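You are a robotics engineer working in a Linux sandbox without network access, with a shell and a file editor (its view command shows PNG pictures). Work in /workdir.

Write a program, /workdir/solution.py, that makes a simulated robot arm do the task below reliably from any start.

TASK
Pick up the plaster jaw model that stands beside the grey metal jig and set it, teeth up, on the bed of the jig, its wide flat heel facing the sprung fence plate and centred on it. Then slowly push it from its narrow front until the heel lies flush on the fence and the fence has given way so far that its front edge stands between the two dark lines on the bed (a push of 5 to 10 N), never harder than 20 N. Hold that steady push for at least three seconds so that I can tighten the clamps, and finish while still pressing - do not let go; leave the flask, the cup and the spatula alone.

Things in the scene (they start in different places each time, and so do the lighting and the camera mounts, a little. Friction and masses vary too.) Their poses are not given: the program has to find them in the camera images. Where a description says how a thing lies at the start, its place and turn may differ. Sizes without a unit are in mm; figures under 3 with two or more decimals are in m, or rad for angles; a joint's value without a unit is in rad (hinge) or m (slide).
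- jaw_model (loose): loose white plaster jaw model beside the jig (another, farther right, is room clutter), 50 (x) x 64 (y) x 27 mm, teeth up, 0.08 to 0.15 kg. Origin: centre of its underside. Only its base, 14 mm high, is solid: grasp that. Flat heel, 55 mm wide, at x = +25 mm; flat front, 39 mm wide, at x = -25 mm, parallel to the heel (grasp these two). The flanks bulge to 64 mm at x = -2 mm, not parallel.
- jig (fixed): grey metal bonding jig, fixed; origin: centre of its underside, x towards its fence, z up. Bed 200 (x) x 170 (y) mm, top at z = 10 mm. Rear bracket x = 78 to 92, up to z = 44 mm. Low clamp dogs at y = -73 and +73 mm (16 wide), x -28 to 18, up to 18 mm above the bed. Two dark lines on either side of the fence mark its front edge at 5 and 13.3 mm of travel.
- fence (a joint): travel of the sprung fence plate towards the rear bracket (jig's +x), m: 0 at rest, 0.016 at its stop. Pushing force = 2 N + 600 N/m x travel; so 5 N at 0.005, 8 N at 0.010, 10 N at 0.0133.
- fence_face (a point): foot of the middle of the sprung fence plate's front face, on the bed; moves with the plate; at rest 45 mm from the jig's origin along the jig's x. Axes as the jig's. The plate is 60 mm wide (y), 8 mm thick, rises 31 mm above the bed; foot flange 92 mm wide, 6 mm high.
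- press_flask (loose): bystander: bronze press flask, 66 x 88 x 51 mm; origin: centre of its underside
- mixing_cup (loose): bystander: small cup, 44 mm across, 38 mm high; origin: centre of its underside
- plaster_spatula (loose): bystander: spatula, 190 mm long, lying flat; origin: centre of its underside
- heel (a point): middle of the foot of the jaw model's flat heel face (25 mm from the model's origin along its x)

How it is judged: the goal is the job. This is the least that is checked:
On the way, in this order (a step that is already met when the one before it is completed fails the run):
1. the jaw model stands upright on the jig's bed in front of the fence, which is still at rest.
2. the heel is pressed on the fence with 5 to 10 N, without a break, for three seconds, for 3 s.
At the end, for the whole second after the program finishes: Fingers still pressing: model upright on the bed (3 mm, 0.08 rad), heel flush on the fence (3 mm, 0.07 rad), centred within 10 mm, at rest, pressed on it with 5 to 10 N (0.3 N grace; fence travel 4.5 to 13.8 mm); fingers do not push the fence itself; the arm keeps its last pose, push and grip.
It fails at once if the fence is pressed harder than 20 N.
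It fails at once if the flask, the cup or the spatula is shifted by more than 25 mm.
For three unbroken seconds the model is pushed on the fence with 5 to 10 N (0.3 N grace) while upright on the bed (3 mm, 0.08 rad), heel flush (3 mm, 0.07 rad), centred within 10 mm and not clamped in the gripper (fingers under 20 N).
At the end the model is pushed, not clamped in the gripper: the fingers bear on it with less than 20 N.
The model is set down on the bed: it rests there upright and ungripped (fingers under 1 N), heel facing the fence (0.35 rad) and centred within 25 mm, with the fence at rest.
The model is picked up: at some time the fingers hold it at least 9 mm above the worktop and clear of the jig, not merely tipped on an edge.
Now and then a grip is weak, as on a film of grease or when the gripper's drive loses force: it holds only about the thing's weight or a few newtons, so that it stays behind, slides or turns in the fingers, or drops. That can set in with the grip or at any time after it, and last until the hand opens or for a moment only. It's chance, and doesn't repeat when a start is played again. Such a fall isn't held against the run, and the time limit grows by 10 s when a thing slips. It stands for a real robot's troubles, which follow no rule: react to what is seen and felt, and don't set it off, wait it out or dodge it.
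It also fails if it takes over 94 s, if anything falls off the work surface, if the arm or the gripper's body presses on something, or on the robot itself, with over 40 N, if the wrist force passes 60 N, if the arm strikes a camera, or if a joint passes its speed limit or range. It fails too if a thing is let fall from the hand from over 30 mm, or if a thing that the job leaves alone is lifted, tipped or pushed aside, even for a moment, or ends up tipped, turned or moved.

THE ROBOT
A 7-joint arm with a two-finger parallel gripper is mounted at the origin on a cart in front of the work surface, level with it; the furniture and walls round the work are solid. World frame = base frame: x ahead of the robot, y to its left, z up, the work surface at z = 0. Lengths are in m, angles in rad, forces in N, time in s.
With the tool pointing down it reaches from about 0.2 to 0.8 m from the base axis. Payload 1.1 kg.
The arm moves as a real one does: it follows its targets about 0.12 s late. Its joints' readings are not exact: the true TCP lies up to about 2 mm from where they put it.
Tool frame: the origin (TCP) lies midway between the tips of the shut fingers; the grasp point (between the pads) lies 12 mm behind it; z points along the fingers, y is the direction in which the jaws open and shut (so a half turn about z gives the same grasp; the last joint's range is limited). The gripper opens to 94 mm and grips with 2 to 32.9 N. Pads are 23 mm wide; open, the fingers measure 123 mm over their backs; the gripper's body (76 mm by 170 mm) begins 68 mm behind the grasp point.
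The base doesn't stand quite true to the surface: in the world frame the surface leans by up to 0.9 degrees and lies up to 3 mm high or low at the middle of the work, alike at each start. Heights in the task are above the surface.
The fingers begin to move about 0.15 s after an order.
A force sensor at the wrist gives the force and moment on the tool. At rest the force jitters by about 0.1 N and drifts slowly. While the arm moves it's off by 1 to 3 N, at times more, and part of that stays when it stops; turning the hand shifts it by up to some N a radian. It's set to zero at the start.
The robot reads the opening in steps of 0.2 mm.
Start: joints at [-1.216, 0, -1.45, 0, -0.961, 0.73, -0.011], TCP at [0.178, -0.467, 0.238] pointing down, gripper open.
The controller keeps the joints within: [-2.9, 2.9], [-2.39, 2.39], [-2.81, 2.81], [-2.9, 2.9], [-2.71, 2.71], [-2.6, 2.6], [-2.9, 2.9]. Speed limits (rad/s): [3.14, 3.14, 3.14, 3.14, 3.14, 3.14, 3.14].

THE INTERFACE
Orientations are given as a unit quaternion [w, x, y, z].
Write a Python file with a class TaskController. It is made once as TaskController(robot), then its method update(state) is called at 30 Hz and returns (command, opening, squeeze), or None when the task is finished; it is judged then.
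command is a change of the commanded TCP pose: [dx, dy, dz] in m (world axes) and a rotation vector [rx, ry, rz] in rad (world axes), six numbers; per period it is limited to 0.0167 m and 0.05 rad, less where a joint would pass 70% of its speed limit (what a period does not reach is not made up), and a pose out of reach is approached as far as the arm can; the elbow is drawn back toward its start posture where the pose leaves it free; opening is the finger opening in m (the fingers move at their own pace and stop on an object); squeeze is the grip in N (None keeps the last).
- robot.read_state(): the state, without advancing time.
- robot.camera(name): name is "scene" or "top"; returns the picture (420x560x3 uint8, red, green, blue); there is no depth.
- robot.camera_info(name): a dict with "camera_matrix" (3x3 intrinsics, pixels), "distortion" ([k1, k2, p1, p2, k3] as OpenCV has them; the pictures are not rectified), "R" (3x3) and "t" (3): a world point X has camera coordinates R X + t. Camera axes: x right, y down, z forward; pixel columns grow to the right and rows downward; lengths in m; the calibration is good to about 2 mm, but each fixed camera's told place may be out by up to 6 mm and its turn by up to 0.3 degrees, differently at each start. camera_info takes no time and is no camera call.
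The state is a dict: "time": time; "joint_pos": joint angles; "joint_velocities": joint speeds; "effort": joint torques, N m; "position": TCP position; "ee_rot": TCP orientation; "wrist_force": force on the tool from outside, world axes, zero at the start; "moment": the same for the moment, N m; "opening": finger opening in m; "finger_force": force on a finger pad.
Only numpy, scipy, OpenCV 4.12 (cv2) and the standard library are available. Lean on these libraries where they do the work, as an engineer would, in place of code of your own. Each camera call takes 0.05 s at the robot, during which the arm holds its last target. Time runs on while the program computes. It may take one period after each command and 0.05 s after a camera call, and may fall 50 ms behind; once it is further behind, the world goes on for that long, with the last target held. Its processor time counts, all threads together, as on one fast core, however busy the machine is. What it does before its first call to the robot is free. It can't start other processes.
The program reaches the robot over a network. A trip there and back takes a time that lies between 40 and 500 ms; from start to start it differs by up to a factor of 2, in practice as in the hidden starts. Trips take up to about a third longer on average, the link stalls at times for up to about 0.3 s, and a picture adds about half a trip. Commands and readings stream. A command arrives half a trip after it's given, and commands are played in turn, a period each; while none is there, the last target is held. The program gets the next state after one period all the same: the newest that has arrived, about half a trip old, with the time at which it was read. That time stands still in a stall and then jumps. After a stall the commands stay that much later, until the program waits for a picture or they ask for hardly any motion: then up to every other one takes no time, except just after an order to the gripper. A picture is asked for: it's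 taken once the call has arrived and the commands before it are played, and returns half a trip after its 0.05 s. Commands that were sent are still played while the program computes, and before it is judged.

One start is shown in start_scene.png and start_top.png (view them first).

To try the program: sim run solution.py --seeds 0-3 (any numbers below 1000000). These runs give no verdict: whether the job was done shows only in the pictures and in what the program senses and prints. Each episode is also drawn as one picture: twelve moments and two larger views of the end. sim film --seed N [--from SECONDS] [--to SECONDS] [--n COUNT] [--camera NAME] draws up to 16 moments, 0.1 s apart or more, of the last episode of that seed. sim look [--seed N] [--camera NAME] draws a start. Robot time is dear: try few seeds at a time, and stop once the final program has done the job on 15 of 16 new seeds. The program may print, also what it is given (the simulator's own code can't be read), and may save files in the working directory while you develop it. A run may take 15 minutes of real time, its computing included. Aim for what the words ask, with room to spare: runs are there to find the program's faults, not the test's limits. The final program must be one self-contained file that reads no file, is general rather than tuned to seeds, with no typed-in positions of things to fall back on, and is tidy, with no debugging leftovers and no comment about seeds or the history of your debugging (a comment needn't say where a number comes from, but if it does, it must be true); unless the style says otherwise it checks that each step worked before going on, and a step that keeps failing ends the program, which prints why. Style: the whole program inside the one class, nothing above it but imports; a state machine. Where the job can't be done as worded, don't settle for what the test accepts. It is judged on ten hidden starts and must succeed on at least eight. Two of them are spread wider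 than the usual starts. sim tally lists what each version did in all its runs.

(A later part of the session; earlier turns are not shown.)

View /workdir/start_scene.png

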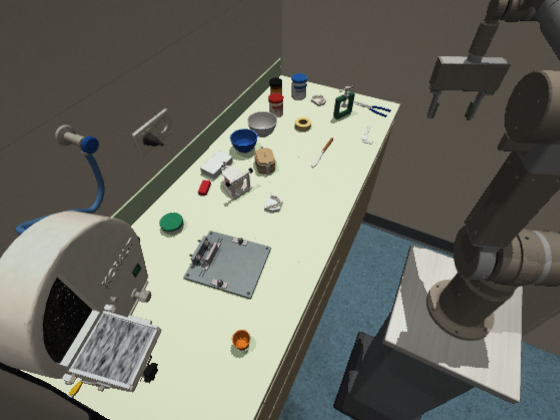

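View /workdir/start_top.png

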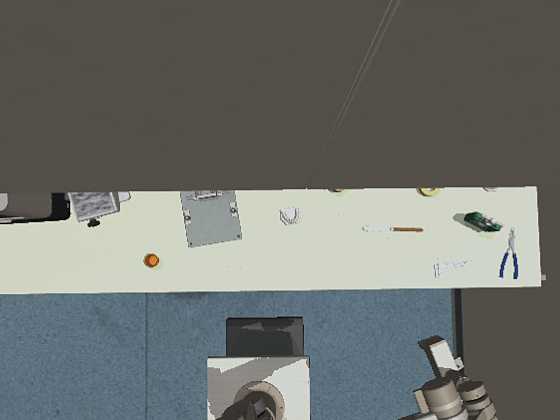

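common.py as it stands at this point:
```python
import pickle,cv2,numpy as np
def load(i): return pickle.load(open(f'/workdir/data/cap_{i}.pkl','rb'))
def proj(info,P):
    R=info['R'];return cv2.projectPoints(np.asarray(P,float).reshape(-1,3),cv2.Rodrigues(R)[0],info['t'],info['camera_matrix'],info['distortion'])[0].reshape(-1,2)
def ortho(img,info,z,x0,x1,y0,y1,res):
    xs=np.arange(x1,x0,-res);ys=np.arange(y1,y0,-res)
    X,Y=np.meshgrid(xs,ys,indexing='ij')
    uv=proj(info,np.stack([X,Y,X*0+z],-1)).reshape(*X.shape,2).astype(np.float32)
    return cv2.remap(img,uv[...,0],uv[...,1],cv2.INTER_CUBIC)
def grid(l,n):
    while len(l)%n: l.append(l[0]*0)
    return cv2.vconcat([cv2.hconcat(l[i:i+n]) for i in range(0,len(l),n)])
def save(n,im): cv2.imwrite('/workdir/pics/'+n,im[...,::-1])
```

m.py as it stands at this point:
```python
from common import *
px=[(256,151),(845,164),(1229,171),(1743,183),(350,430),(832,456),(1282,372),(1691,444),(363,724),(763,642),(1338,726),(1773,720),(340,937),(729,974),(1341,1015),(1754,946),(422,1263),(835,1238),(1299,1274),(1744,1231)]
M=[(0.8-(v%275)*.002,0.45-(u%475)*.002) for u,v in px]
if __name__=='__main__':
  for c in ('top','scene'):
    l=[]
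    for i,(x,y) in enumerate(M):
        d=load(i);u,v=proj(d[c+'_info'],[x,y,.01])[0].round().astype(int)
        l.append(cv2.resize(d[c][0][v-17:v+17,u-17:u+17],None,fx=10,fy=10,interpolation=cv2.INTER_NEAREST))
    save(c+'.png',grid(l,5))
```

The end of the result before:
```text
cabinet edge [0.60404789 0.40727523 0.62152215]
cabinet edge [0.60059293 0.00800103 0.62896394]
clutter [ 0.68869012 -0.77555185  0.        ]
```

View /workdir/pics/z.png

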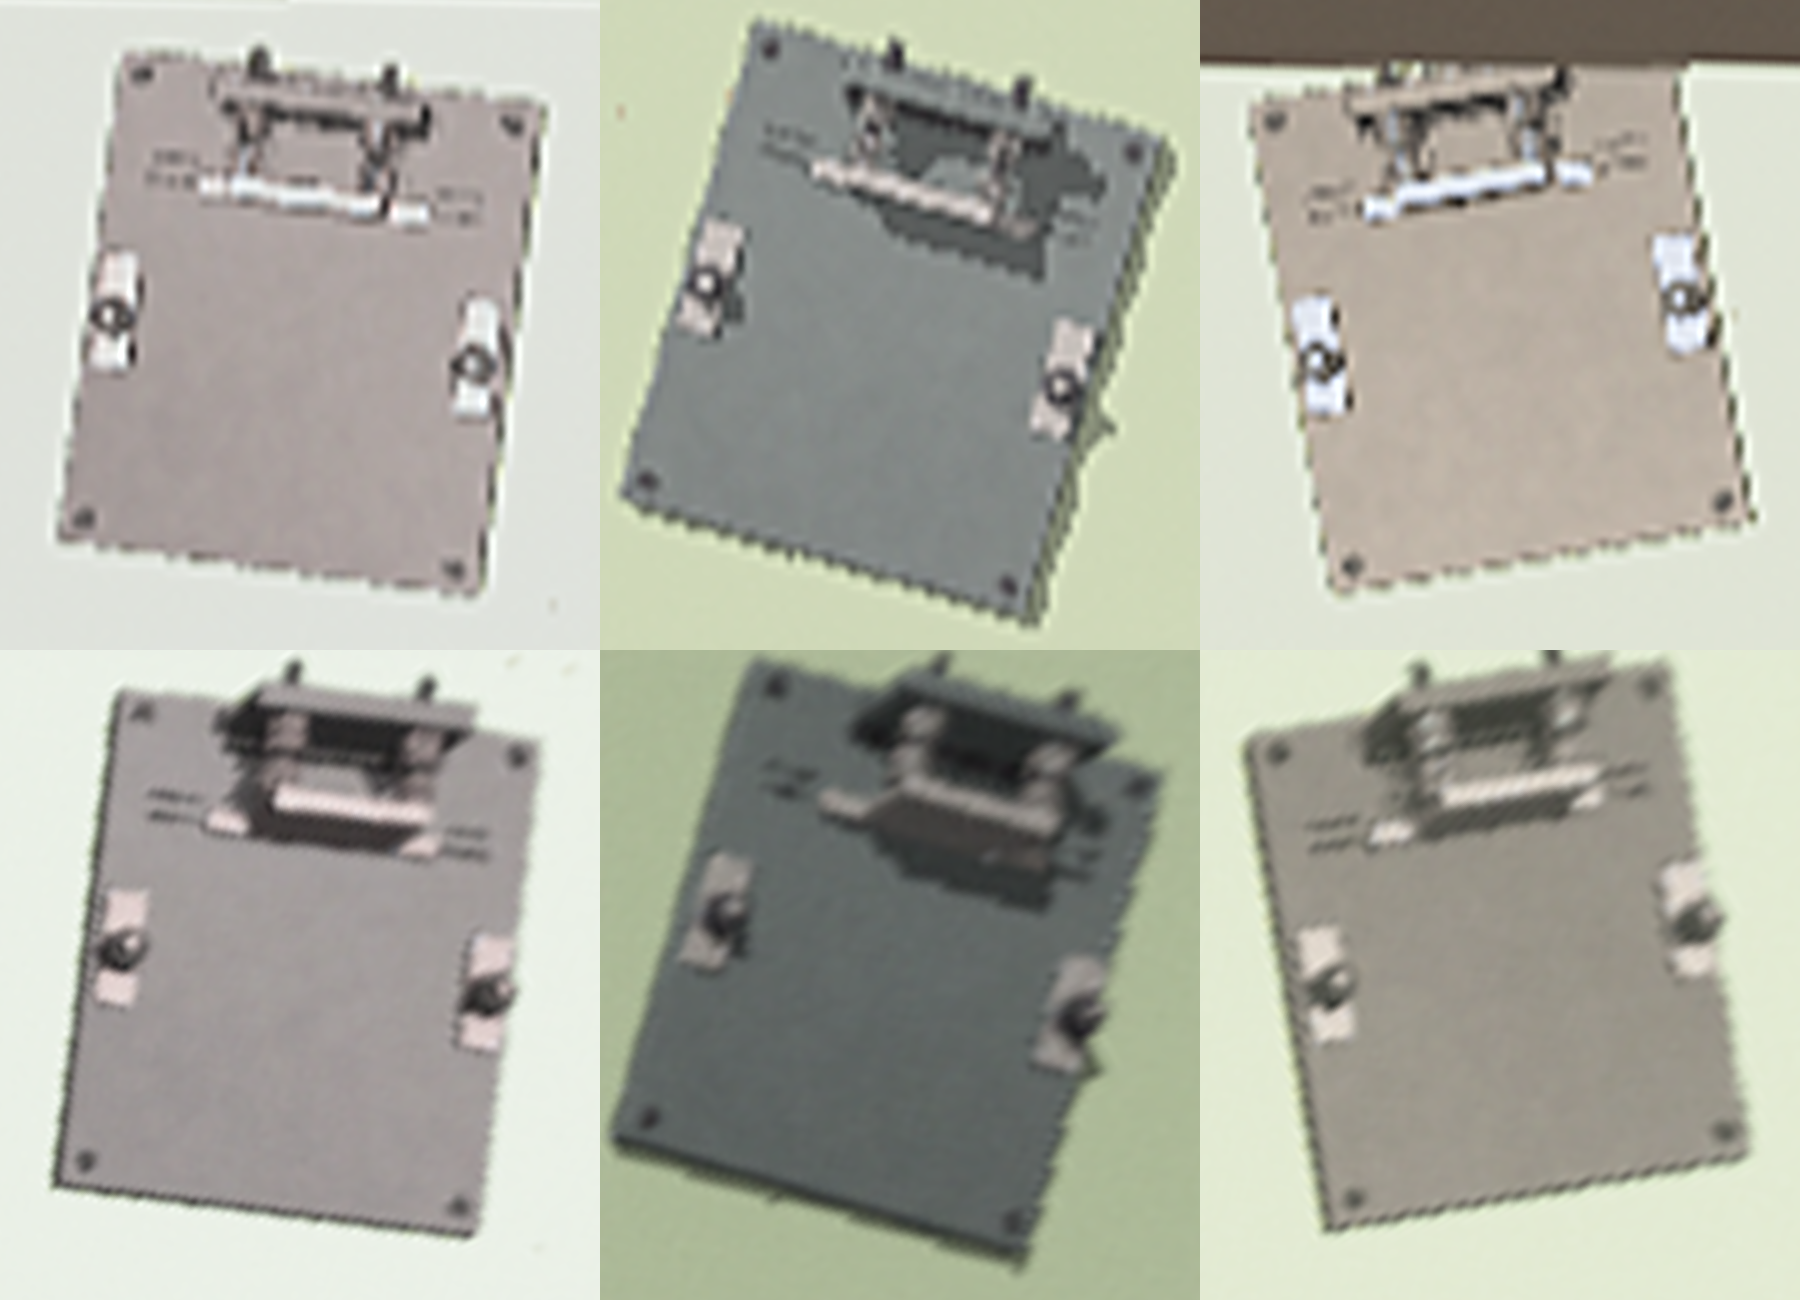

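```bash
cd /workdir; cat > vis.py <<'E'
import cv2
import numpy as np
from scipy.optimize import minimize


class Vision:
    BED = 0.010
    CAMERAS = ("top", "scene")
    GRID = 0.002
    AREA = (0.26, 0.84, -0.62, 0.50)
    ARCH = [21, 22.5, -19, 2.0, 6.5, 2.5, 24]

    # ------------------------------------------------------------------ shapes

    @staticmethod
    def prism(outline, z0, z1, paint, layer):
        """Faces (corners in mm, paint, drawing layer) over an anticlockwise outline."""
        faces = [([(x, y, z1) for x, y in outline], paint, layer)]
        if z1 > z0:
            for a, b in zip(outline, np.roll(outline, -1, axis=0)):
                faces.append(([(*a, z0), (*b, z0), (*b, z1), (*a, z1)], paint + " side", layer))
        return faces

    def box(self, x0, x1, y0, y1, *rest):
        return self.prism([(x0, y0), (x1, y0), (x1, y1), (x0, y1)], *rest)

    def post(self, x, y, radius, *rest):
        return self.prism([(x + radius * np.cos(a), y + radius * np.sin(a))
                           for a in np.arange(8) * np.pi / 4], *rest)

    def jaw_faces(self):
        outline = [(25, -27.5), (25, 27.5), (-2, 32), (-25, 19.5), (-25, -19.5), (-2, -32)]
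        faces = self.prism(outline, 0, 14, "base", 0)
        xe, ye, xa, p, wb, wt, h = self.ARCH
        angle = np.linspace(0, np.pi, 11)
        c, s = np.cos(angle), np.sin(angle)
        ridge = np.c_[xe + (xa - xe) * np.abs(s) ** (2 / p), ye * c]
        along = np.gradient(ridge, axis=0)
        out = along[:, ::-1] * (1, -1) / np.linalg.norm(along, axis=1)[:, None]
        rails = [np.c_[ridge + w * out, np.full(len(ridge), z)]
                 for w, z in ((wb, 14), (wt, h), (-wt, h), (-wb, 14))]
        for a, b, paint in zip(rails, rails[1:], ("gum side", "teeth", "gum side")):
            faces += [([a[i], a[i + 1], b[i + 1], b[i]], paint, 1) for i in range(len(a) - 1)]
        faces += [([r[0] for r in rails], "gum side", 1), ([r[-1] for r in rails[::-1]], "gum side", 1)]
        return faces

    def jig_faces(self, travel=0.0):
        faces = self.box(-100, 100, -85, 85, 0, 10, "bed", 0)
        front = 45 + 1000 * travel
        for side in (-1, 1):
            for x in (-90, 90):
                faces += self.post(x, 75 * side, 4, 11, 11, "screw", 1)
            for x in (50, 58.3):
                faces += self.box(x - .7, x + .7, 58.5 * side - 10.5, 58.5 * side + 10.5, 10, 10, "line", 1)
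            faces += self.box(-28, 18, 73 * side - 8, 73 * side + 8, 10, 15, "dog", 1)
            faces += self.post(-9, 73 * side, 6.5, 15, 26, "knob", 2)
            faces += self.box(front + 8, 78, 26 * side - 4, 26 * side + 4, 28, 28, "spring", 3)
        faces += self.box(78, 92, -42, 42, 10, 44, "bracket", 2)
        faces += self.box(front, front + 8, -46, 46, 10, 16, "fence", 4)
        faces += self.box(front, front + 8, -30, 30, 16, 41, "fence", 5)
        return faces

    @staticmethod
    def mesh(faces):
        """Packs faces for drawing. Row i + 1 of 'shading' holds the colour terms of face i:
        one per paint, and on walls two more that follow the wall's direction."""
        corners = [np.array(f[0], float) / 1000 for f in faces]
        normals = np.array([np.cross(c[2] - c[0], c[3] - c[1]) for c in corners])
        normals /= np.linalg.norm(normals, axis=1)[:, None]
        paints = sorted({f[1] for f in faces})
        shading = np.zeros((len(faces) + 1, len(paints), 3))
        for i, (_, paint, _) in enumerate(faces):
            shading[i + 1, paints.index(paint)] = 1, *(normals[i, :2] * paint.endswith("side"))
        shading = shading.reshape(len(faces) + 1, -1)
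        return dict(points=np.vstack(corners), ends=np.cumsum([0] + [len(c) for c in corners]),
                    centres=np.array([c.mean(0) for c in corners]), normals=normals,
                    layers=np.array([f[2] for f in faces]), paints=[f[1] for f in faces],
                    shading=shading[:, shading.any(0)].astype(np.float32))

    # ------------------------------------------------------------------ vision

    @staticmethod
    def turn(yaw):
        c, s = np.cos(yaw), np.sin(yaw)
        return np.array([[c, -s, 0], [s, c, 0], [0, 0, 1]])

    def project(self, name, points):
        info = self.info[name]
        return cv2.projectPoints(np.reshape(points, (-1, 3)).astype(float), cv2.Rodrigues(info["R"])[0],
                                 info["t"], info["camera_matrix"], info["distortion"])[0][:, 0]

    def eye(self, name):
        return -self.info[name]["R"].T @ self.info[name]["t"]

    def draw(self, mesh, pose, z, eye, to_pixels, size):
        """Picture of face numbers (0: background) of a mesh at pose (x, y, yaw)."""
        rot, origin = self.turn(pose[2]), np.array([pose[0], pose[1], z])
        pixels = np.round(16 * to_pixels(mesh["points"] @ rot.T + origin)).astype(np.int32)
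        sight = (eye - origin) @ rot - mesh["centres"]
        facing = (sight * mesh["normals"]).sum(1) > 0
        labels = np.zeros(size, np.uint8)
        for i in np.lexsort((-np.linalg.norm(sight, axis=1), mesh["layers"])):
            if facing[i]:
                cv2.fillConvexPoly(labels, pixels[mesh["ends"][i]:mesh["ends"][i + 1]], int(i) + 1, shift=4)
        return labels

    def plan_view(self, name, picture, z):
        """Grey picture as seen on the plane at height z; rows follow x, columns y."""
        x0, x1, y0, y1 = self.AREA
        size = round((y1 - y0) / self.GRID), round((x1 - x0) / self.GRID)
        info = self.info[name]
        plane = np.array([[0, self.GRID, x0], [self.GRID, 0, y0], [0, 0, z]])
        to_camera = info["R"] @ plane + np.outer(info["t"], (0, 0, 1))
        maps = cv2.initUndistortRectifyMap(info["camera_matrix"], info["distortion"], np.linalg.inv(to_camera),
                                           np.eye(3), size, cv2.CV_32FC1)
        grey = cv2.remap(picture.astype(np.float32).mean(2), *maps, cv2.INTER_LINEAR)
        return cv2.GaussianBlur(grey, (0, 0), 1.0)

    def plan_template(self, name, mesh, greys, pose, z, plane, half):
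        """What plan_view should show round a mesh, given rough grey values of its paints."""
        eye = self.eye(name)

        def to_pixels(points):
            hit = eye + (points - eye) * ((plane - eye[2]) / (points[:, 2:] - eye[2]))
            return 2 * ((hit[:, :2] - pose[:2])[:, ::-1] / self.GRID + half) + 0.5

        labels = self.draw(mesh, pose, z, eye, to_pixels, (4 * half + 2,) * 2)
        table = np.float32([greys["ground"]] + [greys.get(p, greys["other"]) for p in mesh["paints"]])
        return cv2.GaussianBlur(cv2.resize(table[labels], None, fx=.5, fy=.5, interpolation=cv2.INTER_AREA), (0, 0), 1.2)

    def misfit_function(self, name, picture, centre, radius, wanted=None):
        """Returns f(mesh, pose, z): the share of the picture round 'centre' that the drawn mesh leaves
        unexplained, with all colours fitted freely, so that the lighting does not matter."""
        ring = [np.add(centre, (radius * np.cos(a), radius * np.sin(a), 0)) for a in np.arange(16) * np.pi / 8]
        outline = self.project(name, ring)
        low = np.maximum(outline.min(0).astype(int), 0)
        high = np.minimum(outline.max(0).astype(int) + 2, picture.shape[1::-1])
        width, height = high - low
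        mask = cv2.fillConvexPoly(np.zeros((height, width), np.uint8), np.int32(np.round(outline - low)), 1) > 0
        if name == "top":
            (u0, v0), (u1, v1) = self.project(name, [(self.top_limit, -1, 0), (self.top_limit, 1, 0)]) - low
            mask &= np.arange(height)[:, None] > v0 + (np.arange(width) - u0) * (v1 - v0) / (u1 - u0)
        if wanted is not None:
            mask &= cv2.fillConvexPoly(np.zeros((height, width), np.uint8), np.int32(np.round(self.project(name, wanted) - low)), 1) > 0
        seen = cv2.GaussianBlur(picture.astype(np.float32), (0, 0), 0.6)[low[1]:high[1], low[0]:high[0]][mask]
        seen = (seen - seen.mean(0)) @ self.COLOUR
        fine = 4
        rows, columns = np.indices((height * fine, width * fine)) // fine
        pixel = (rows * width + columns).ravel()
        eye = self.eye(name)

        def misfit(mesh, pose, z, show=False):
            labels = self.draw(mesh, pose, z, eye, lambda p: (self.project(name, p) - low + .5) * fine - .5, rows.shape)
            terms = cv2.resize(mesh["shading"][labels], (width, height), interpolation=cv2.INTER_AREA)
            terms = cv2.GaussianBlur(terms, (0, 0), 0.8)[mask].astype(float)
            terms -= terms.mean(0)
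            colours = np.linalg.solve(terms.T @ terms + 0.05 * np.eye(terms.shape[1]), terms.T @ seen)
            error = seen - terms @ colours
            if show:
                a=np.zeros((height,width,3));b=a.copy();a[mask]=seen@np.linalg.inv(self.COLOUR)+170;b[mask]=terms@colours@np.linalg.inv(self.COLOUR)+170
                return np.clip(np.hstack([a,b]),0,255).astype('u1')
            return self.robust(error) / self.robust(seen)

        return misfit

    COLOUR = np.array([[1 / 3, 1, -1], [1 / 3, -1.5, 0], [1 / 3, .5, 1]]) * (1, 1.0, 1.0)

    @staticmethod
    def robust(error):
        return np.sum(np.sqrt(100 + np.sum(error ** 2, axis=1)) - 10)

    @staticmethod
    def refine(misfit, mesh, pose, z, steps):
        steps = np.asarray(steps)
        best = minimize(lambda d: misfit(mesh, pose + d * steps, z), np.zeros(3), method="Nelder-Mead",
                        options=dict(initial_simplex=np.vstack([np.zeros(3), np.eye(3)]) - .25, xatol=.06, fatol=1, maxfev=90))
        return pose + best.x * steps, best.fun

    def cell_position(self, row, column):
        return np.array([self.AREA[0] + row * self.GRID, self.AREA[2] + column * self.GRID])

    def find_jig(self, pictures):
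        bright = np.percentile(self.plan_view("top", pictures["top"], 0), 70, axis=1)
        self.top_limit = self.cell_position(np.flatnonzero(bright > 0.8 * bright.max())[-1], 0)[0] - 0.008
        view = self.plan_view("scene", pictures["scene"], self.BED)
        half, greys = 72, {"ground": 1, "bed": .62, "dog": .8, "fence": .8, "bracket": .6, "other": .3}
        view = cv2.resize(cv2.copyMakeBorder(view, *[half] * 4, cv2.BORDER_REPLICATE), None, fx=.5, fy=.5, interpolation=cv2.INTER_AREA)
        middle = np.reshape(self.AREA, (2, 2)).mean(1)
        best = (-1, None)
        for yaw in np.radians(np.arange(-90, 91, 4)):
            template = self.plan_template("scene", self.jig_mesh, greys, np.r_[middle, yaw], 0, self.BED, half)
            template = cv2.resize(template[:-1, :-1], None, fx=.5, fy=.5, interpolation=cv2.INTER_AREA)
            _, score, _, (column, row) = cv2.minMaxLoc(cv2.matchTemplate(view, template, cv2.TM_CCOEFF_NORMED))
            if score > best[0]:
                best = score, np.r_[self.cell_position(2 * row, 2 * column), yaw]
        pose, found = best[1], {}
        self.dbg=best[0]
        for name in ("scene", "top"):
            misfit = self.misfit_function(name, pictures[name], (*pose[:2], self.BED), 0.14)
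            pose, error = self.refine(misfit, self.jig_mesh, pose, 0, (.005, .005, .03))
            found[name] = pose, error, misfit
        return found
E
cat > t1.py <<'E'
from common import *
from vis import Vision
import time
from m import M
cv2.setNumThreads(1)
v=Vision();v.jig_mesh=v.mesh(v.jig_faces());v.jaw_mesh=v.mesh(v.jaw_faces())
Y=[60,-28,-35,-50,-13,-62,-38,50,-22,52,32,-32,-20,-52,26,-18,30,0,0,5]
l=[];l2=[];np.set_printoptions(precision=1,suppress=True,linewidth=150);J=[];Mo=[]
for i in range(20):
    d=load(i);v.info={c:d[c+'_info'] for c in v.CAMERAS};p={c:d[c][0] for c in v.CAMERAS}
    t=time.process_time();f=v.find_jig(p);t=time.process_time()-t
    S=np.array([1000,1000,57.3])
    g={}
    for c in v.CAMERAS:
        mf=v.misfit_function(c,p[c],(*M[i],.012),.048)
        g[c]=v.refine(mf,v.jaw_mesh,np.r_[M[i],np.radians(Y[i])],0,(.004,.004,.15))
        l.append(cv2.resize(mf(v.jaw_mesh,g[c][0],0,True),(400,200),interpolation=0))
        if i<8:l2.append(cv2.resize(f[c][2](v.jig_mesh,f[c][0],0,True),(800,400),interpolation=0))
    J.append((f['top'][0],f['scene'][0]));Mo.append((g['top'][0],g['scene'][0]))
    print(i,'%.2f %.2f'%(t,v.dbg),f['top'][0]*S,(f['scene'][0]-f['top'][0])*S,'%.2f %.2f'%(f['top'][1],f['scene'][1]),'|',g['top'][0]*S,(g['scene'][0]-g['top'][0])*S,'%.2f %.2f'%(g['top'][1],g['scene'][1]))
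save('z.png',grid(l,4));save('z2.png',grid(l2[:8],2));pickle.dump((J,Mo),open('fits.pkl','wb'))
E
export OMP_NUM_THREADS=1 OPENBLAS_NUM_THREADS=1; python3 t1.py
```

View /workdir/pics/z.png

View /workdir/pics/z2.png

```text
0 1.24 0.96 [623.3  89.4 -16.7] [-8.7 -2.5 -0.1] 0.05 0.03 | [494.4 -60.9  56.3] [-9.1 -2.7  0.3] 0.27 0.07
1 1.10 0.88 [590.8 208.5  15.4] [ 6.3 -5.8  0. ] 0.03 0.05 | [ 469.2 -289.4  -29.5] [ 7.3 -4.4  0.1] 0.22 0.09
2 0.91 0.96 [638.   92.2 -14. ] [-9.   6.3 -0.1] 0.05 0.04 | [ 457.8 -100.3  -44.8] [-7.6  6.8  7.4] 0.48 0.11
3 1.13 0.94 [585.   12.2   2.9] [4.1 5.2 0.1] 0.09 0.04 | [ 432.4 -183.5  -50.9] [4.1 3.6 2.5] 0.20 0.09
4 1.02 0.96 [554.5  16.6 -14.7] [ 5.2 -3.7  0.5] 0.23 0.05 | [ 486.8 -248.6  -10.4] [ 9.1 -7.1 -2.9] 0.32 0.13
5 1.31 0.92 [544.6 190.6  -7.5] [ 4.7 -1.   0.4] 0.10 0.06 | [ 435.6 -264.2  -62.5] [ 7.9 -5.5  0.1] 0.28 0.11
6 1.05 0.91 [588.4  14.9  -4.2] [6.4 2.1 0.1] 0.13 0.06 | [ 601.2 -211.6  -30.7] [ 7.1  0.3 -2.6] 0.24 0.10
7 1.41 0.93 [579.5 127.9  -9.4] [-6.5  1.4 -0.1] 0.07 0.05 | [458.1 -86.9  51.8] [-8.   3.4 -1.3] 0.21 0.12
8 1.11 0.96 [580.4 125.4   9.9] [ 7.2 -0.6 -0. ] 0.12 0.05 | [ 446.4 -276.4  -23.8] [ 9.3 -3.8 -0.5] 0.30 0.13
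9 1.13 0.93 [663.1  97.8   9.3] [-11.1   0.9   0.2] 0.06 0.08 | [ 614.2 -129.4   51.7] [-10.3   1.6   1.5] 0.25 0.15
10 1.23 0.96 [557.8  92.3 -12.1] [ 0.  -1.9 -0.1] 0.05 0.03 | [ 443.8 -330.6   33.2] [-0.2 -2.5 -0.2] 0.20 0.11
11 1.23 0.95 [511.8  -7.4 -16.3] [5.6 0.4 0.2] 0.15 0.06 | [ 451.  -252.   -24.8] [11.4  3.6 -6.6] 0.45 0.25
12 1.33 0.89 [616.9 238.2 -11.1] [-1.3 -6.4  0.1] 0.09 0.06 | [ 572.8 -229.5  -13.4] [ 1.  -9.2 -0.4] 0.24 0.09
13 1.32 0.92 [619.2 237.7  -8.2] [-6.6 -2.8 -0.1] 0.04 0.04 | [499.6 -55.3 -58.2] [-6.5 -4.5  2.4] 0.24 0.09
14 1.06 0.92 [647.  184.9  12.6] [ 3.1 -2.  -0.3] 0.03 0.04 | [ 418.5 -336.7   27. ] [ 2.7  0.5 -0.3] 0.20 0.12
15 1.26 0.94 [597.8  62.2 -15.5] [-2.  -4.4 -0.4] 0.07 0.06 | [ 553.8 -209.1  -13.5] [-2.3 -2.8  0.6] 0.28 0.11
16 1.40 0.92 [566.8  -0.9  -5.2] [ 3.5 12.  -0.1] 0.13 0.07 | [ 471.2 -398.5   33.3] [ 3.4 16.5 -1. ] 0.24 0.10
17 1.10 0.94 [621.8  81.   -5. ] [10.1 -0.7  0.6] 0.07 0.05 | [ 522.1 -270.9   -0. ] [12.4 -2.8 -1.2] 0.23 0.11
18 1.27 0.96 [585.9 123.9 -14.5] [-2.5 -4.5 -0.1] 0.06 0.04 | [ 449.  -249.6    4.6] [-3.5 -4.8 -2.4] 0.21 0.11
19 1.10 0.97 [573.4  45.3 -14.8] [-6.5 -6.   0. ] 0.06 0.04 | [ 533.5 -189.4    4.4] [-5.8 -7.7  0.4] 0.21 0.11
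```

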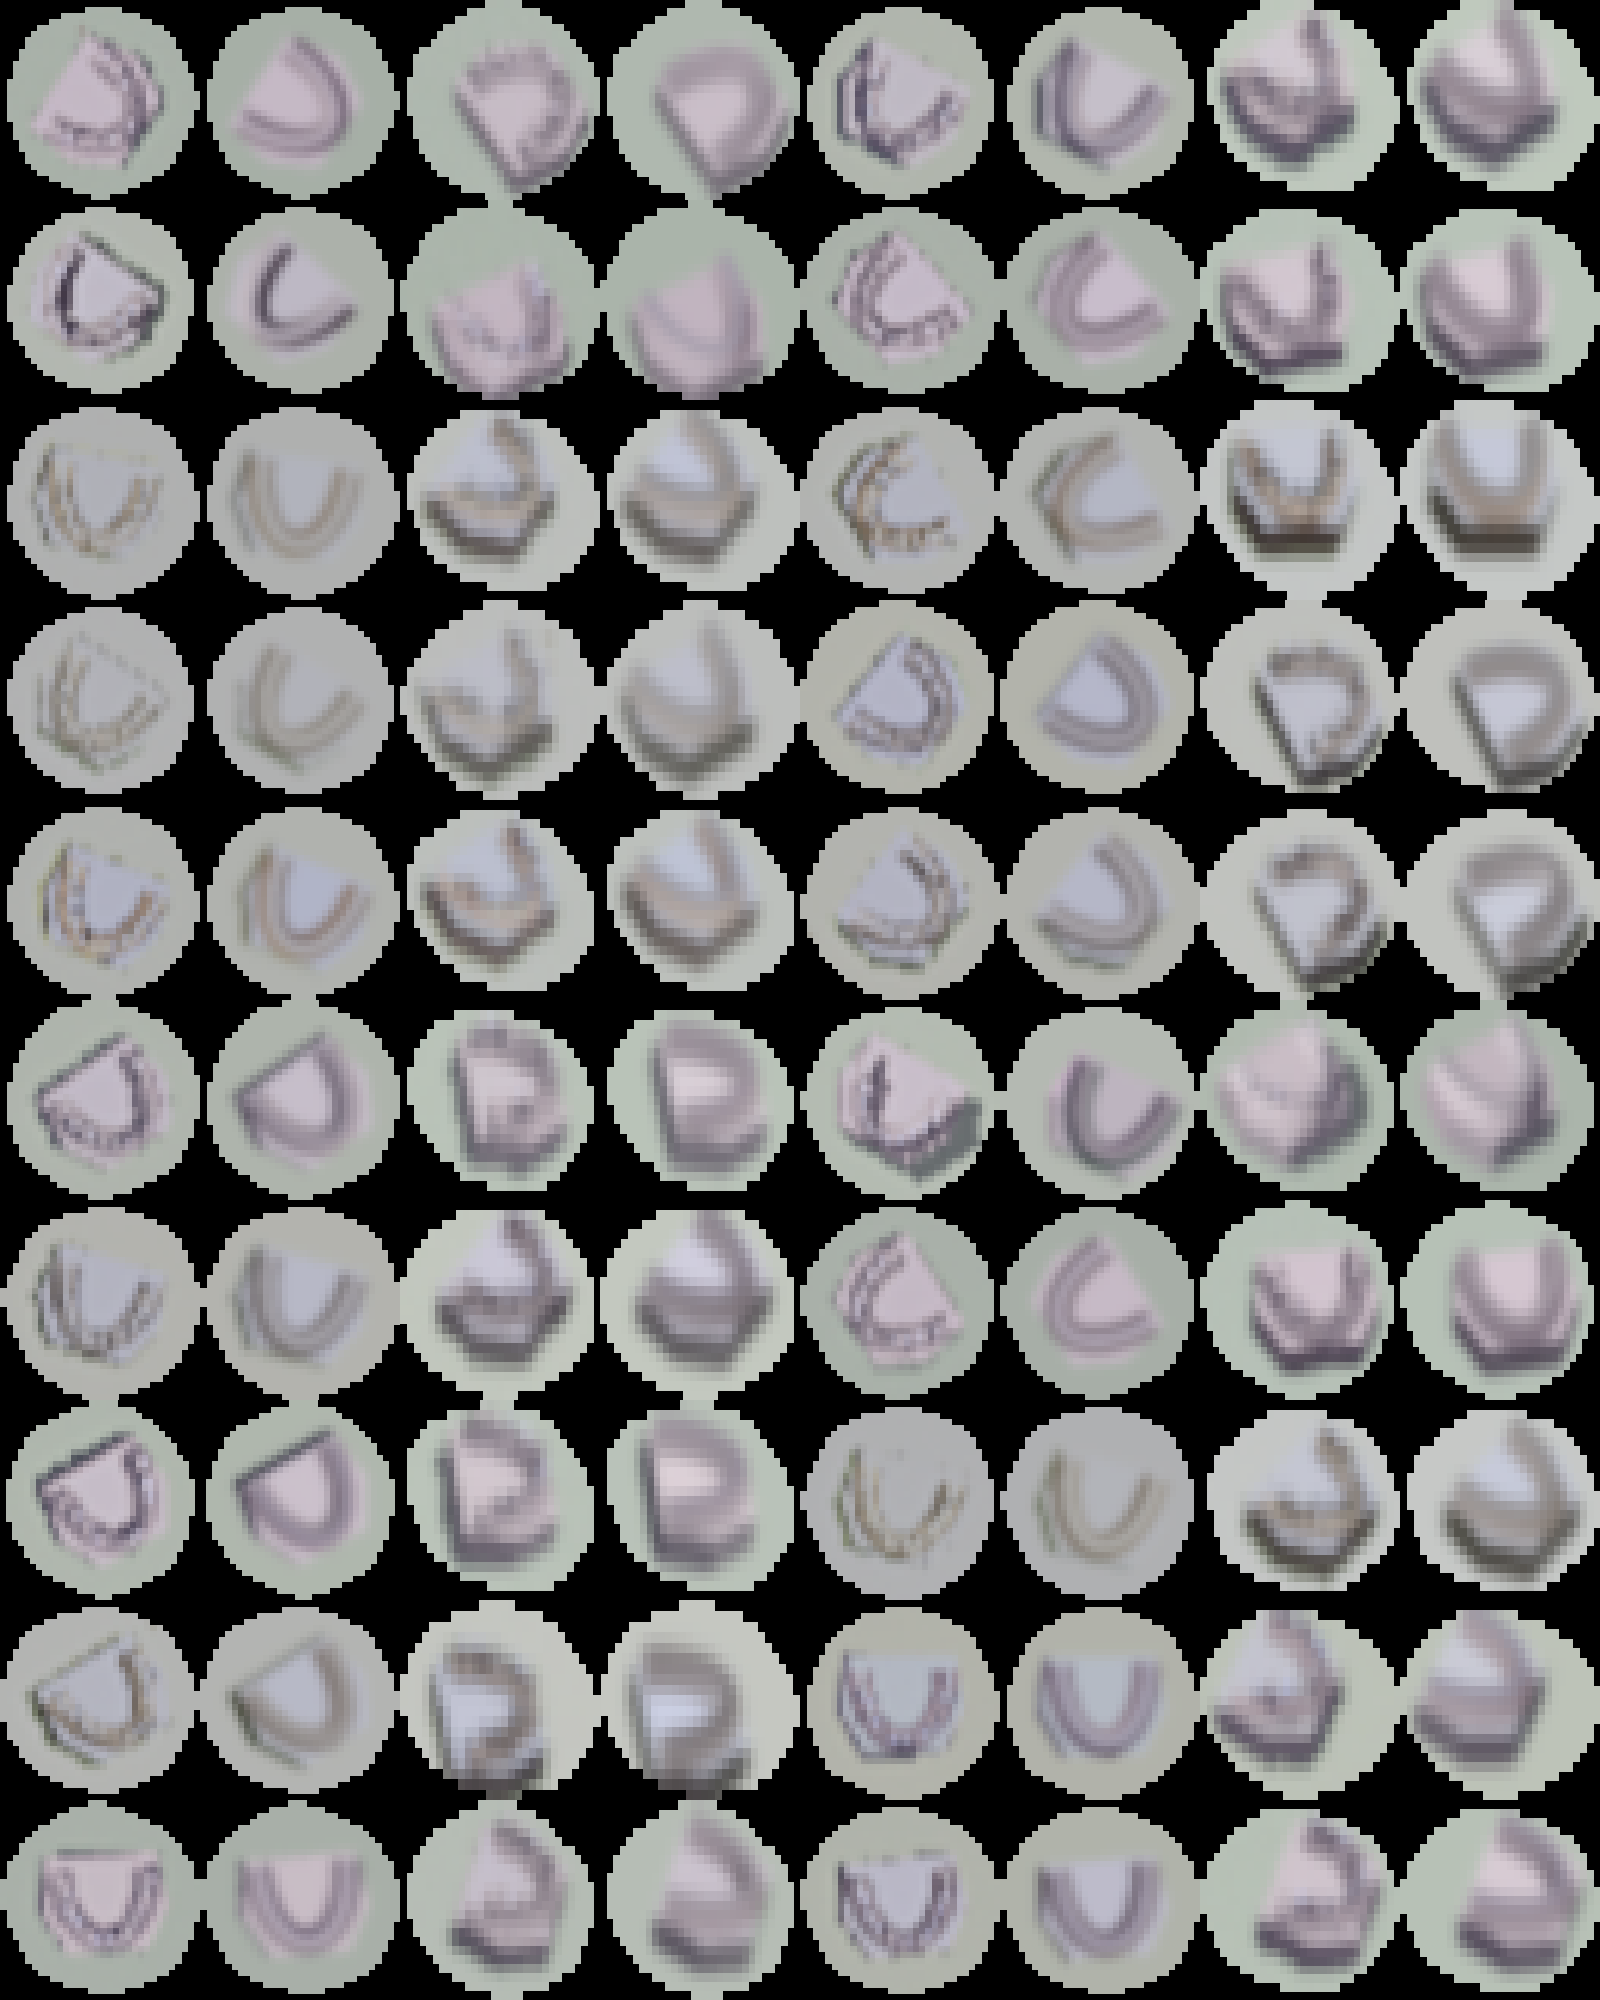

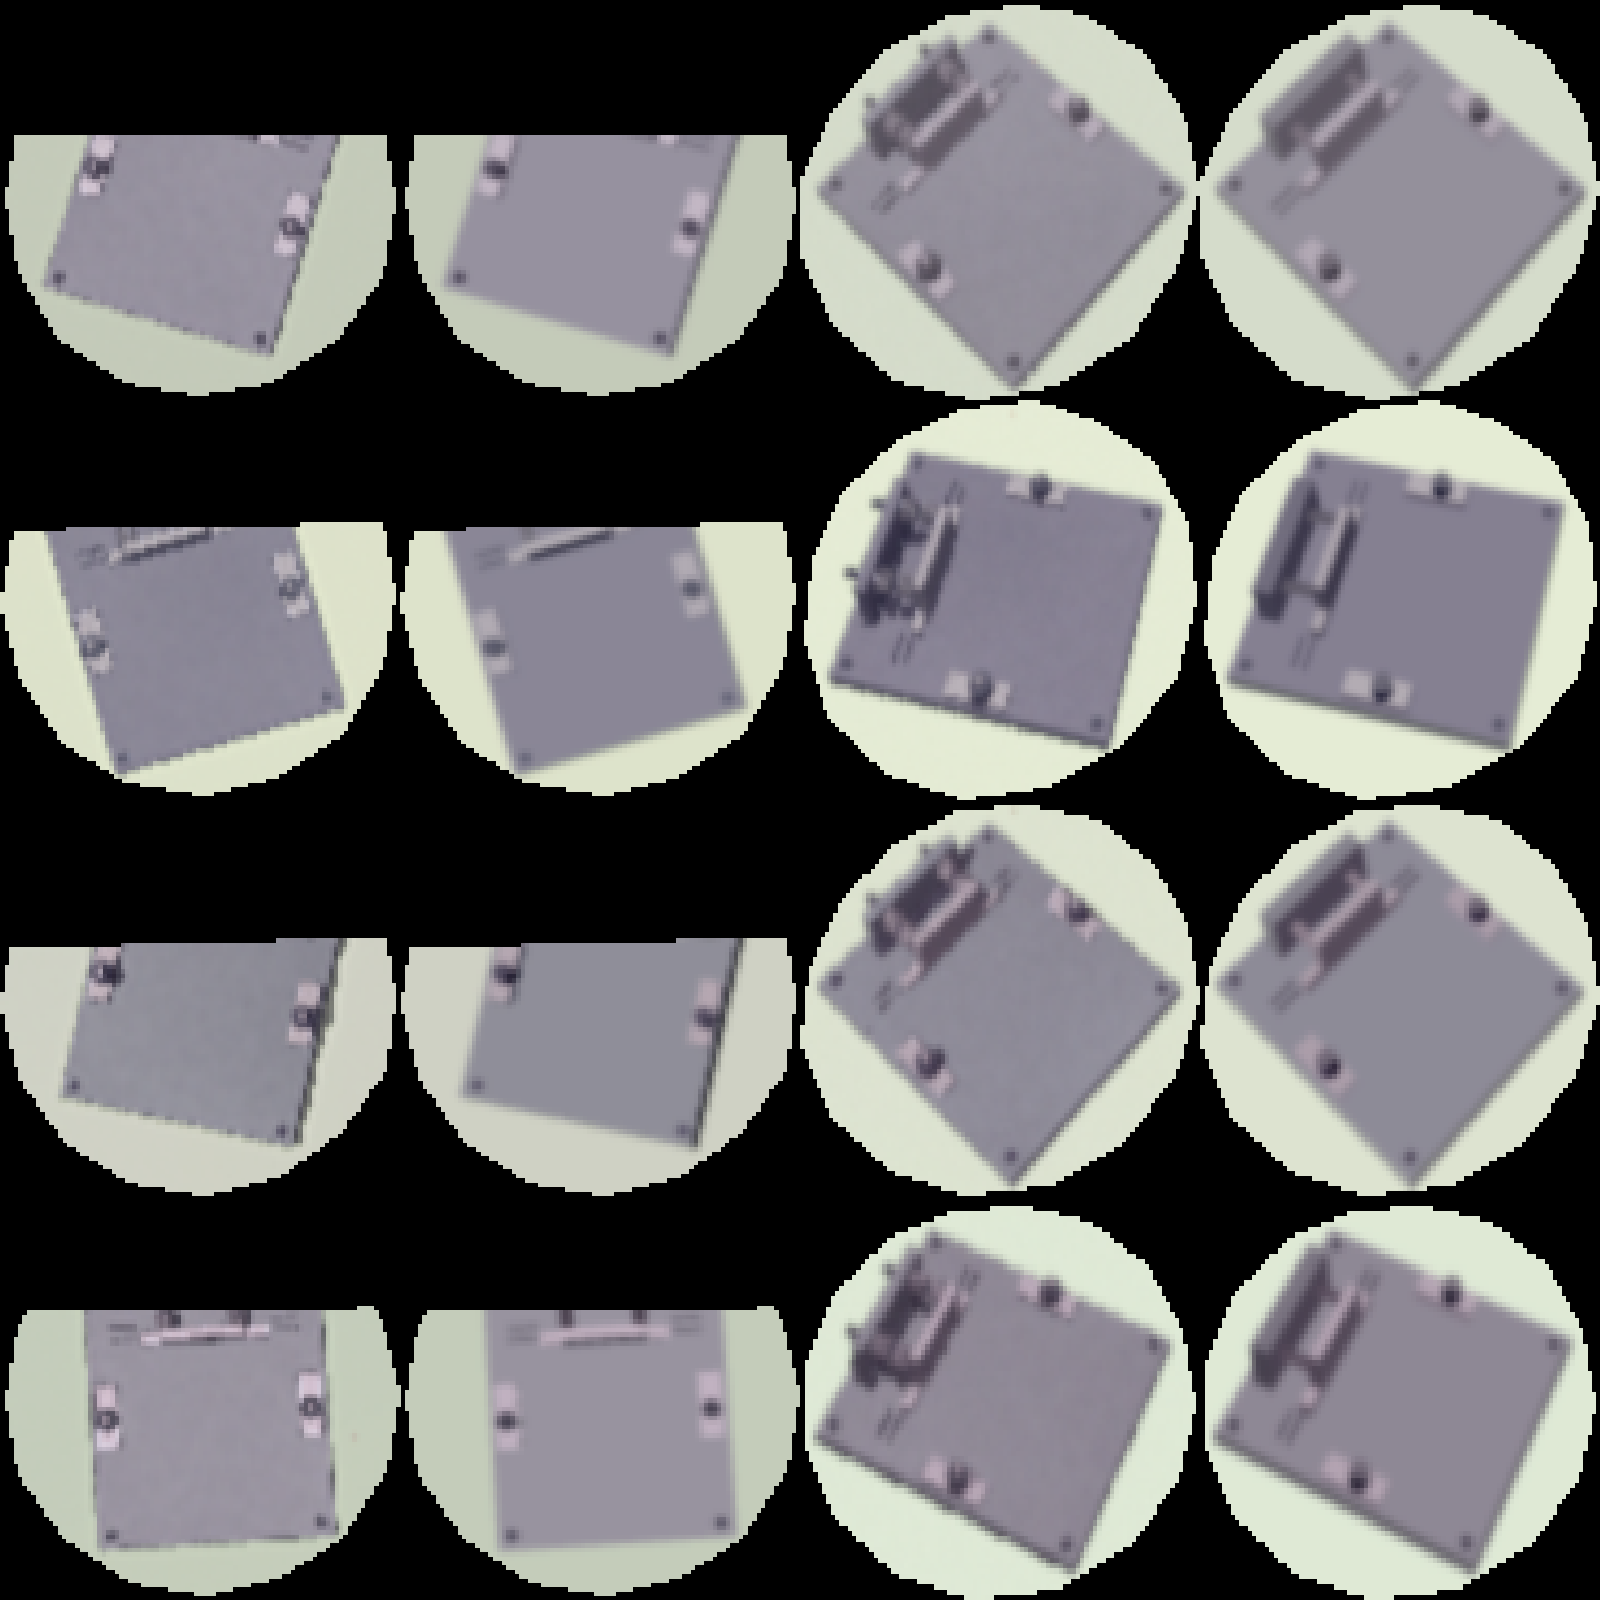

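```bash
cd /workdir; python3 - <<'E'
s=open('vis.py').read()
s=s.replace('''        xe, ye, xa, p, wb, wt, h = self.ARCH
''','''        for k, (a, b) in enumerate(zip(np.array(outline), np.roll(outline, -1, axis=0))):
            for inner, outer in self.RINGS:
                faces += self.prism([a * inner, a * outer, b * outer, b * inner], 0, 0, f"shadow {k} {inner}", -1)
        xe, ye, xa, p, wb, wt, h = self.ARCH
''').replace("    ARCH =","    RINGS=((1,1.15),(1.15,1.45))\n    ARCH =")
open('vis.py','w').write(s)
E
cat > t2.py <<'E'
from common import *
from vis import Vision
from scipy.optimize import minimize
from multiprocessing import Pool
cv2.setNumThreads(1);np.set_printoptions(precision=2,suppress=True,linewidth=150)
J,Mo=pickle.load(open('fits.pkl','rb'));S=np.array([1000,1000,57.3])
def setup(cw):
    L=[]
    for i in range(20):
        v=Vision();v.COLOUR=Vision.COLOUR*(1,cw,cw);d=load(i);v.info={c:d[c+'_info'] for c in v.CAMERAS};v.top_limit=.665
        L.append([v.misfit_function(c,d[c][0],(*Mo[i][k][:2],.012),.048) for k,c in enumerate(v.CAMERAS)])
    return v,L
def run(a):
    rings,cw=a
    v,L=setup(cw);v.RINGS=rings;P=[list(m) for m in Mo]
    for it in range(3):
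        m=v.mesh(v.jaw_faces())
        R=[[v.refine(L[i][k],m,P[i][k],0,(.003,.003,.1)) for k in (0,1)] for i in range(20)]
        P=[[r[0] for r in x] for x in R]
        D=np.array([(P[i][1]-P[i][0]-(J[i][1]-J[i][0])) for i in range(20)])*S
        print(a,it,np.array(v.ARCH),'err',np.mean([[r[1] for r in x] for x in R],0),'mean',D.mean(0),'sd',D.std(0),'max',abs(D).max(0),flush=True)
        if it==2:break
        def f(x):
            v.ARCH=list(x);m=v.mesh(v.jaw_faces());return sum(L[i][k](m,P[i][k],0) for i in range(20) for k in (0,1))
        x0=np.array(v.ARCH,float)
        v.ARCH=list(minimize(f,x0,method='Nelder-Mead',options=dict(maxfev=130,initial_simplex=x0+np.vstack([np.zeros(7),np.diag([-2,-1.5,1.5,-.4,-1,-1,-2])]))).x)
Pool(4).map(run,[((),1),(((1,1.15),(1.15,1.45)),1),(((1,1.15),(1.15,1.45)),2),(((1,1.3),),1.5)])
E
export OMP_NUM_THREADS=1 OPENBLAS_NUM_THREADS=1; time python3 t2.py
```

```text
((), 1) 0 [ 21.   22.5 -19.    2.    6.5   2.5  24. ] err [0.26 0.12] mean [ 1.09 -0.28 -0.76] sd [1.84 2.34 2.01] max [6.4  4.16 6.85]
(((1, 1.3),), 1.5) 0 [ 21.   22.5 -19.    2.    6.5   2.5  24. ] err [0.21 0.1 ] mean [ 0.75 -0.6  -0.33] sd [1.34 2.27 1.16] max [3.75 4.83 2.15]
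(((1, 1.15), (1.15, 1.45)), 1) 0 [ 21.   22.5 -19.    2.    6.5   2.5  24. ] err [0.21 0.09] mean [ 0.74 -0.05 -0.29] sd [1.27 2.48 1.18] max [3.39 6.41 2.87]
(((1, 1.15), (1.15, 1.45)), 2) 0 [ 21.   22.5 -19.    2.    6.5   2.5  24. ] err [0.18 0.09] mean [ 0.6  -0.16 -0.14] sd [1.3  2.33 1.17] max [4.01 5.5  3.34]
((), 1) 1 [ 17.55  22.82 -19.     1.67   5.43   1.29  25.24] err [0.22 0.09] mean [ 1.06 -0.48 -0.16] sd [1.48 2.37 1.93] max [4.97 4.79 6.02]
(((1, 1.3),), 1.5) 1 [ 17.06  22.45 -18.91   1.78   5.23   1.72  24.22] err [0.17 0.08] mean [ 0.78 -0.79  0.27] sd [1.2  2.3  1.41] max [3.82 4.88 3.76]
(((1, 1.15), (1.15, 1.45)), 1) 1 [ 17.56  22.71 -18.76   1.71   5.41   2.03  23.42] err [0.17 0.07] mean [ 0.76 -0.42  0.49] sd [1.27 2.32 0.96] max [3.7  4.62 2.66]
(((1, 1.15), (1.15, 1.45)), 2) 1 [ 17.25  22.16 -18.83   1.89   5.1    1.82  24.61] err [0.14 0.07] mean [ 0.7  -0.58  0.17] sd [1.19 2.18 0.96] max [3.19 4.5  1.88]
((), 1) 2 [ 17.44  22.8  -19.05   1.67   5.38   1.3   24.76] err [0.22 0.09] mean [ 1.12 -0.5   0.03] sd [1.63 2.32 1.79] max [5.35 4.72 4.98]
(((1, 1.3),), 1.5) 2 [ 17.06  22.45 -18.91   1.78   5.23   1.72  24.22] err [0.17 0.08] mean [ 0.66 -0.79  0.02] sd [1.31 2.13 1.23] max [3.74 4.14 2.62]
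(((1, 1.15), (1.15, 1.45)), 1) 2 [ 17.49  22.72 -18.82   1.71   5.35   1.95  23.43] err [0.17 0.07] mean [ 0.82 -0.44  0.34] sd [1.22 2.22 0.96] max [3.96 4.46 2.06]
(((1, 1.15), (1.15, 1.45)), 2) 2 [ 17.24  22.17 -18.83   1.89   5.08   1.81  24.48] err [0.14 0.07] mean [ 0.73 -0.6  -0.  ] sd [1.28 2.24 0.89] max [3.94 4.41 2.08]

real	0m29.752s
user	1m43.720s
sys	0m1.227s
```

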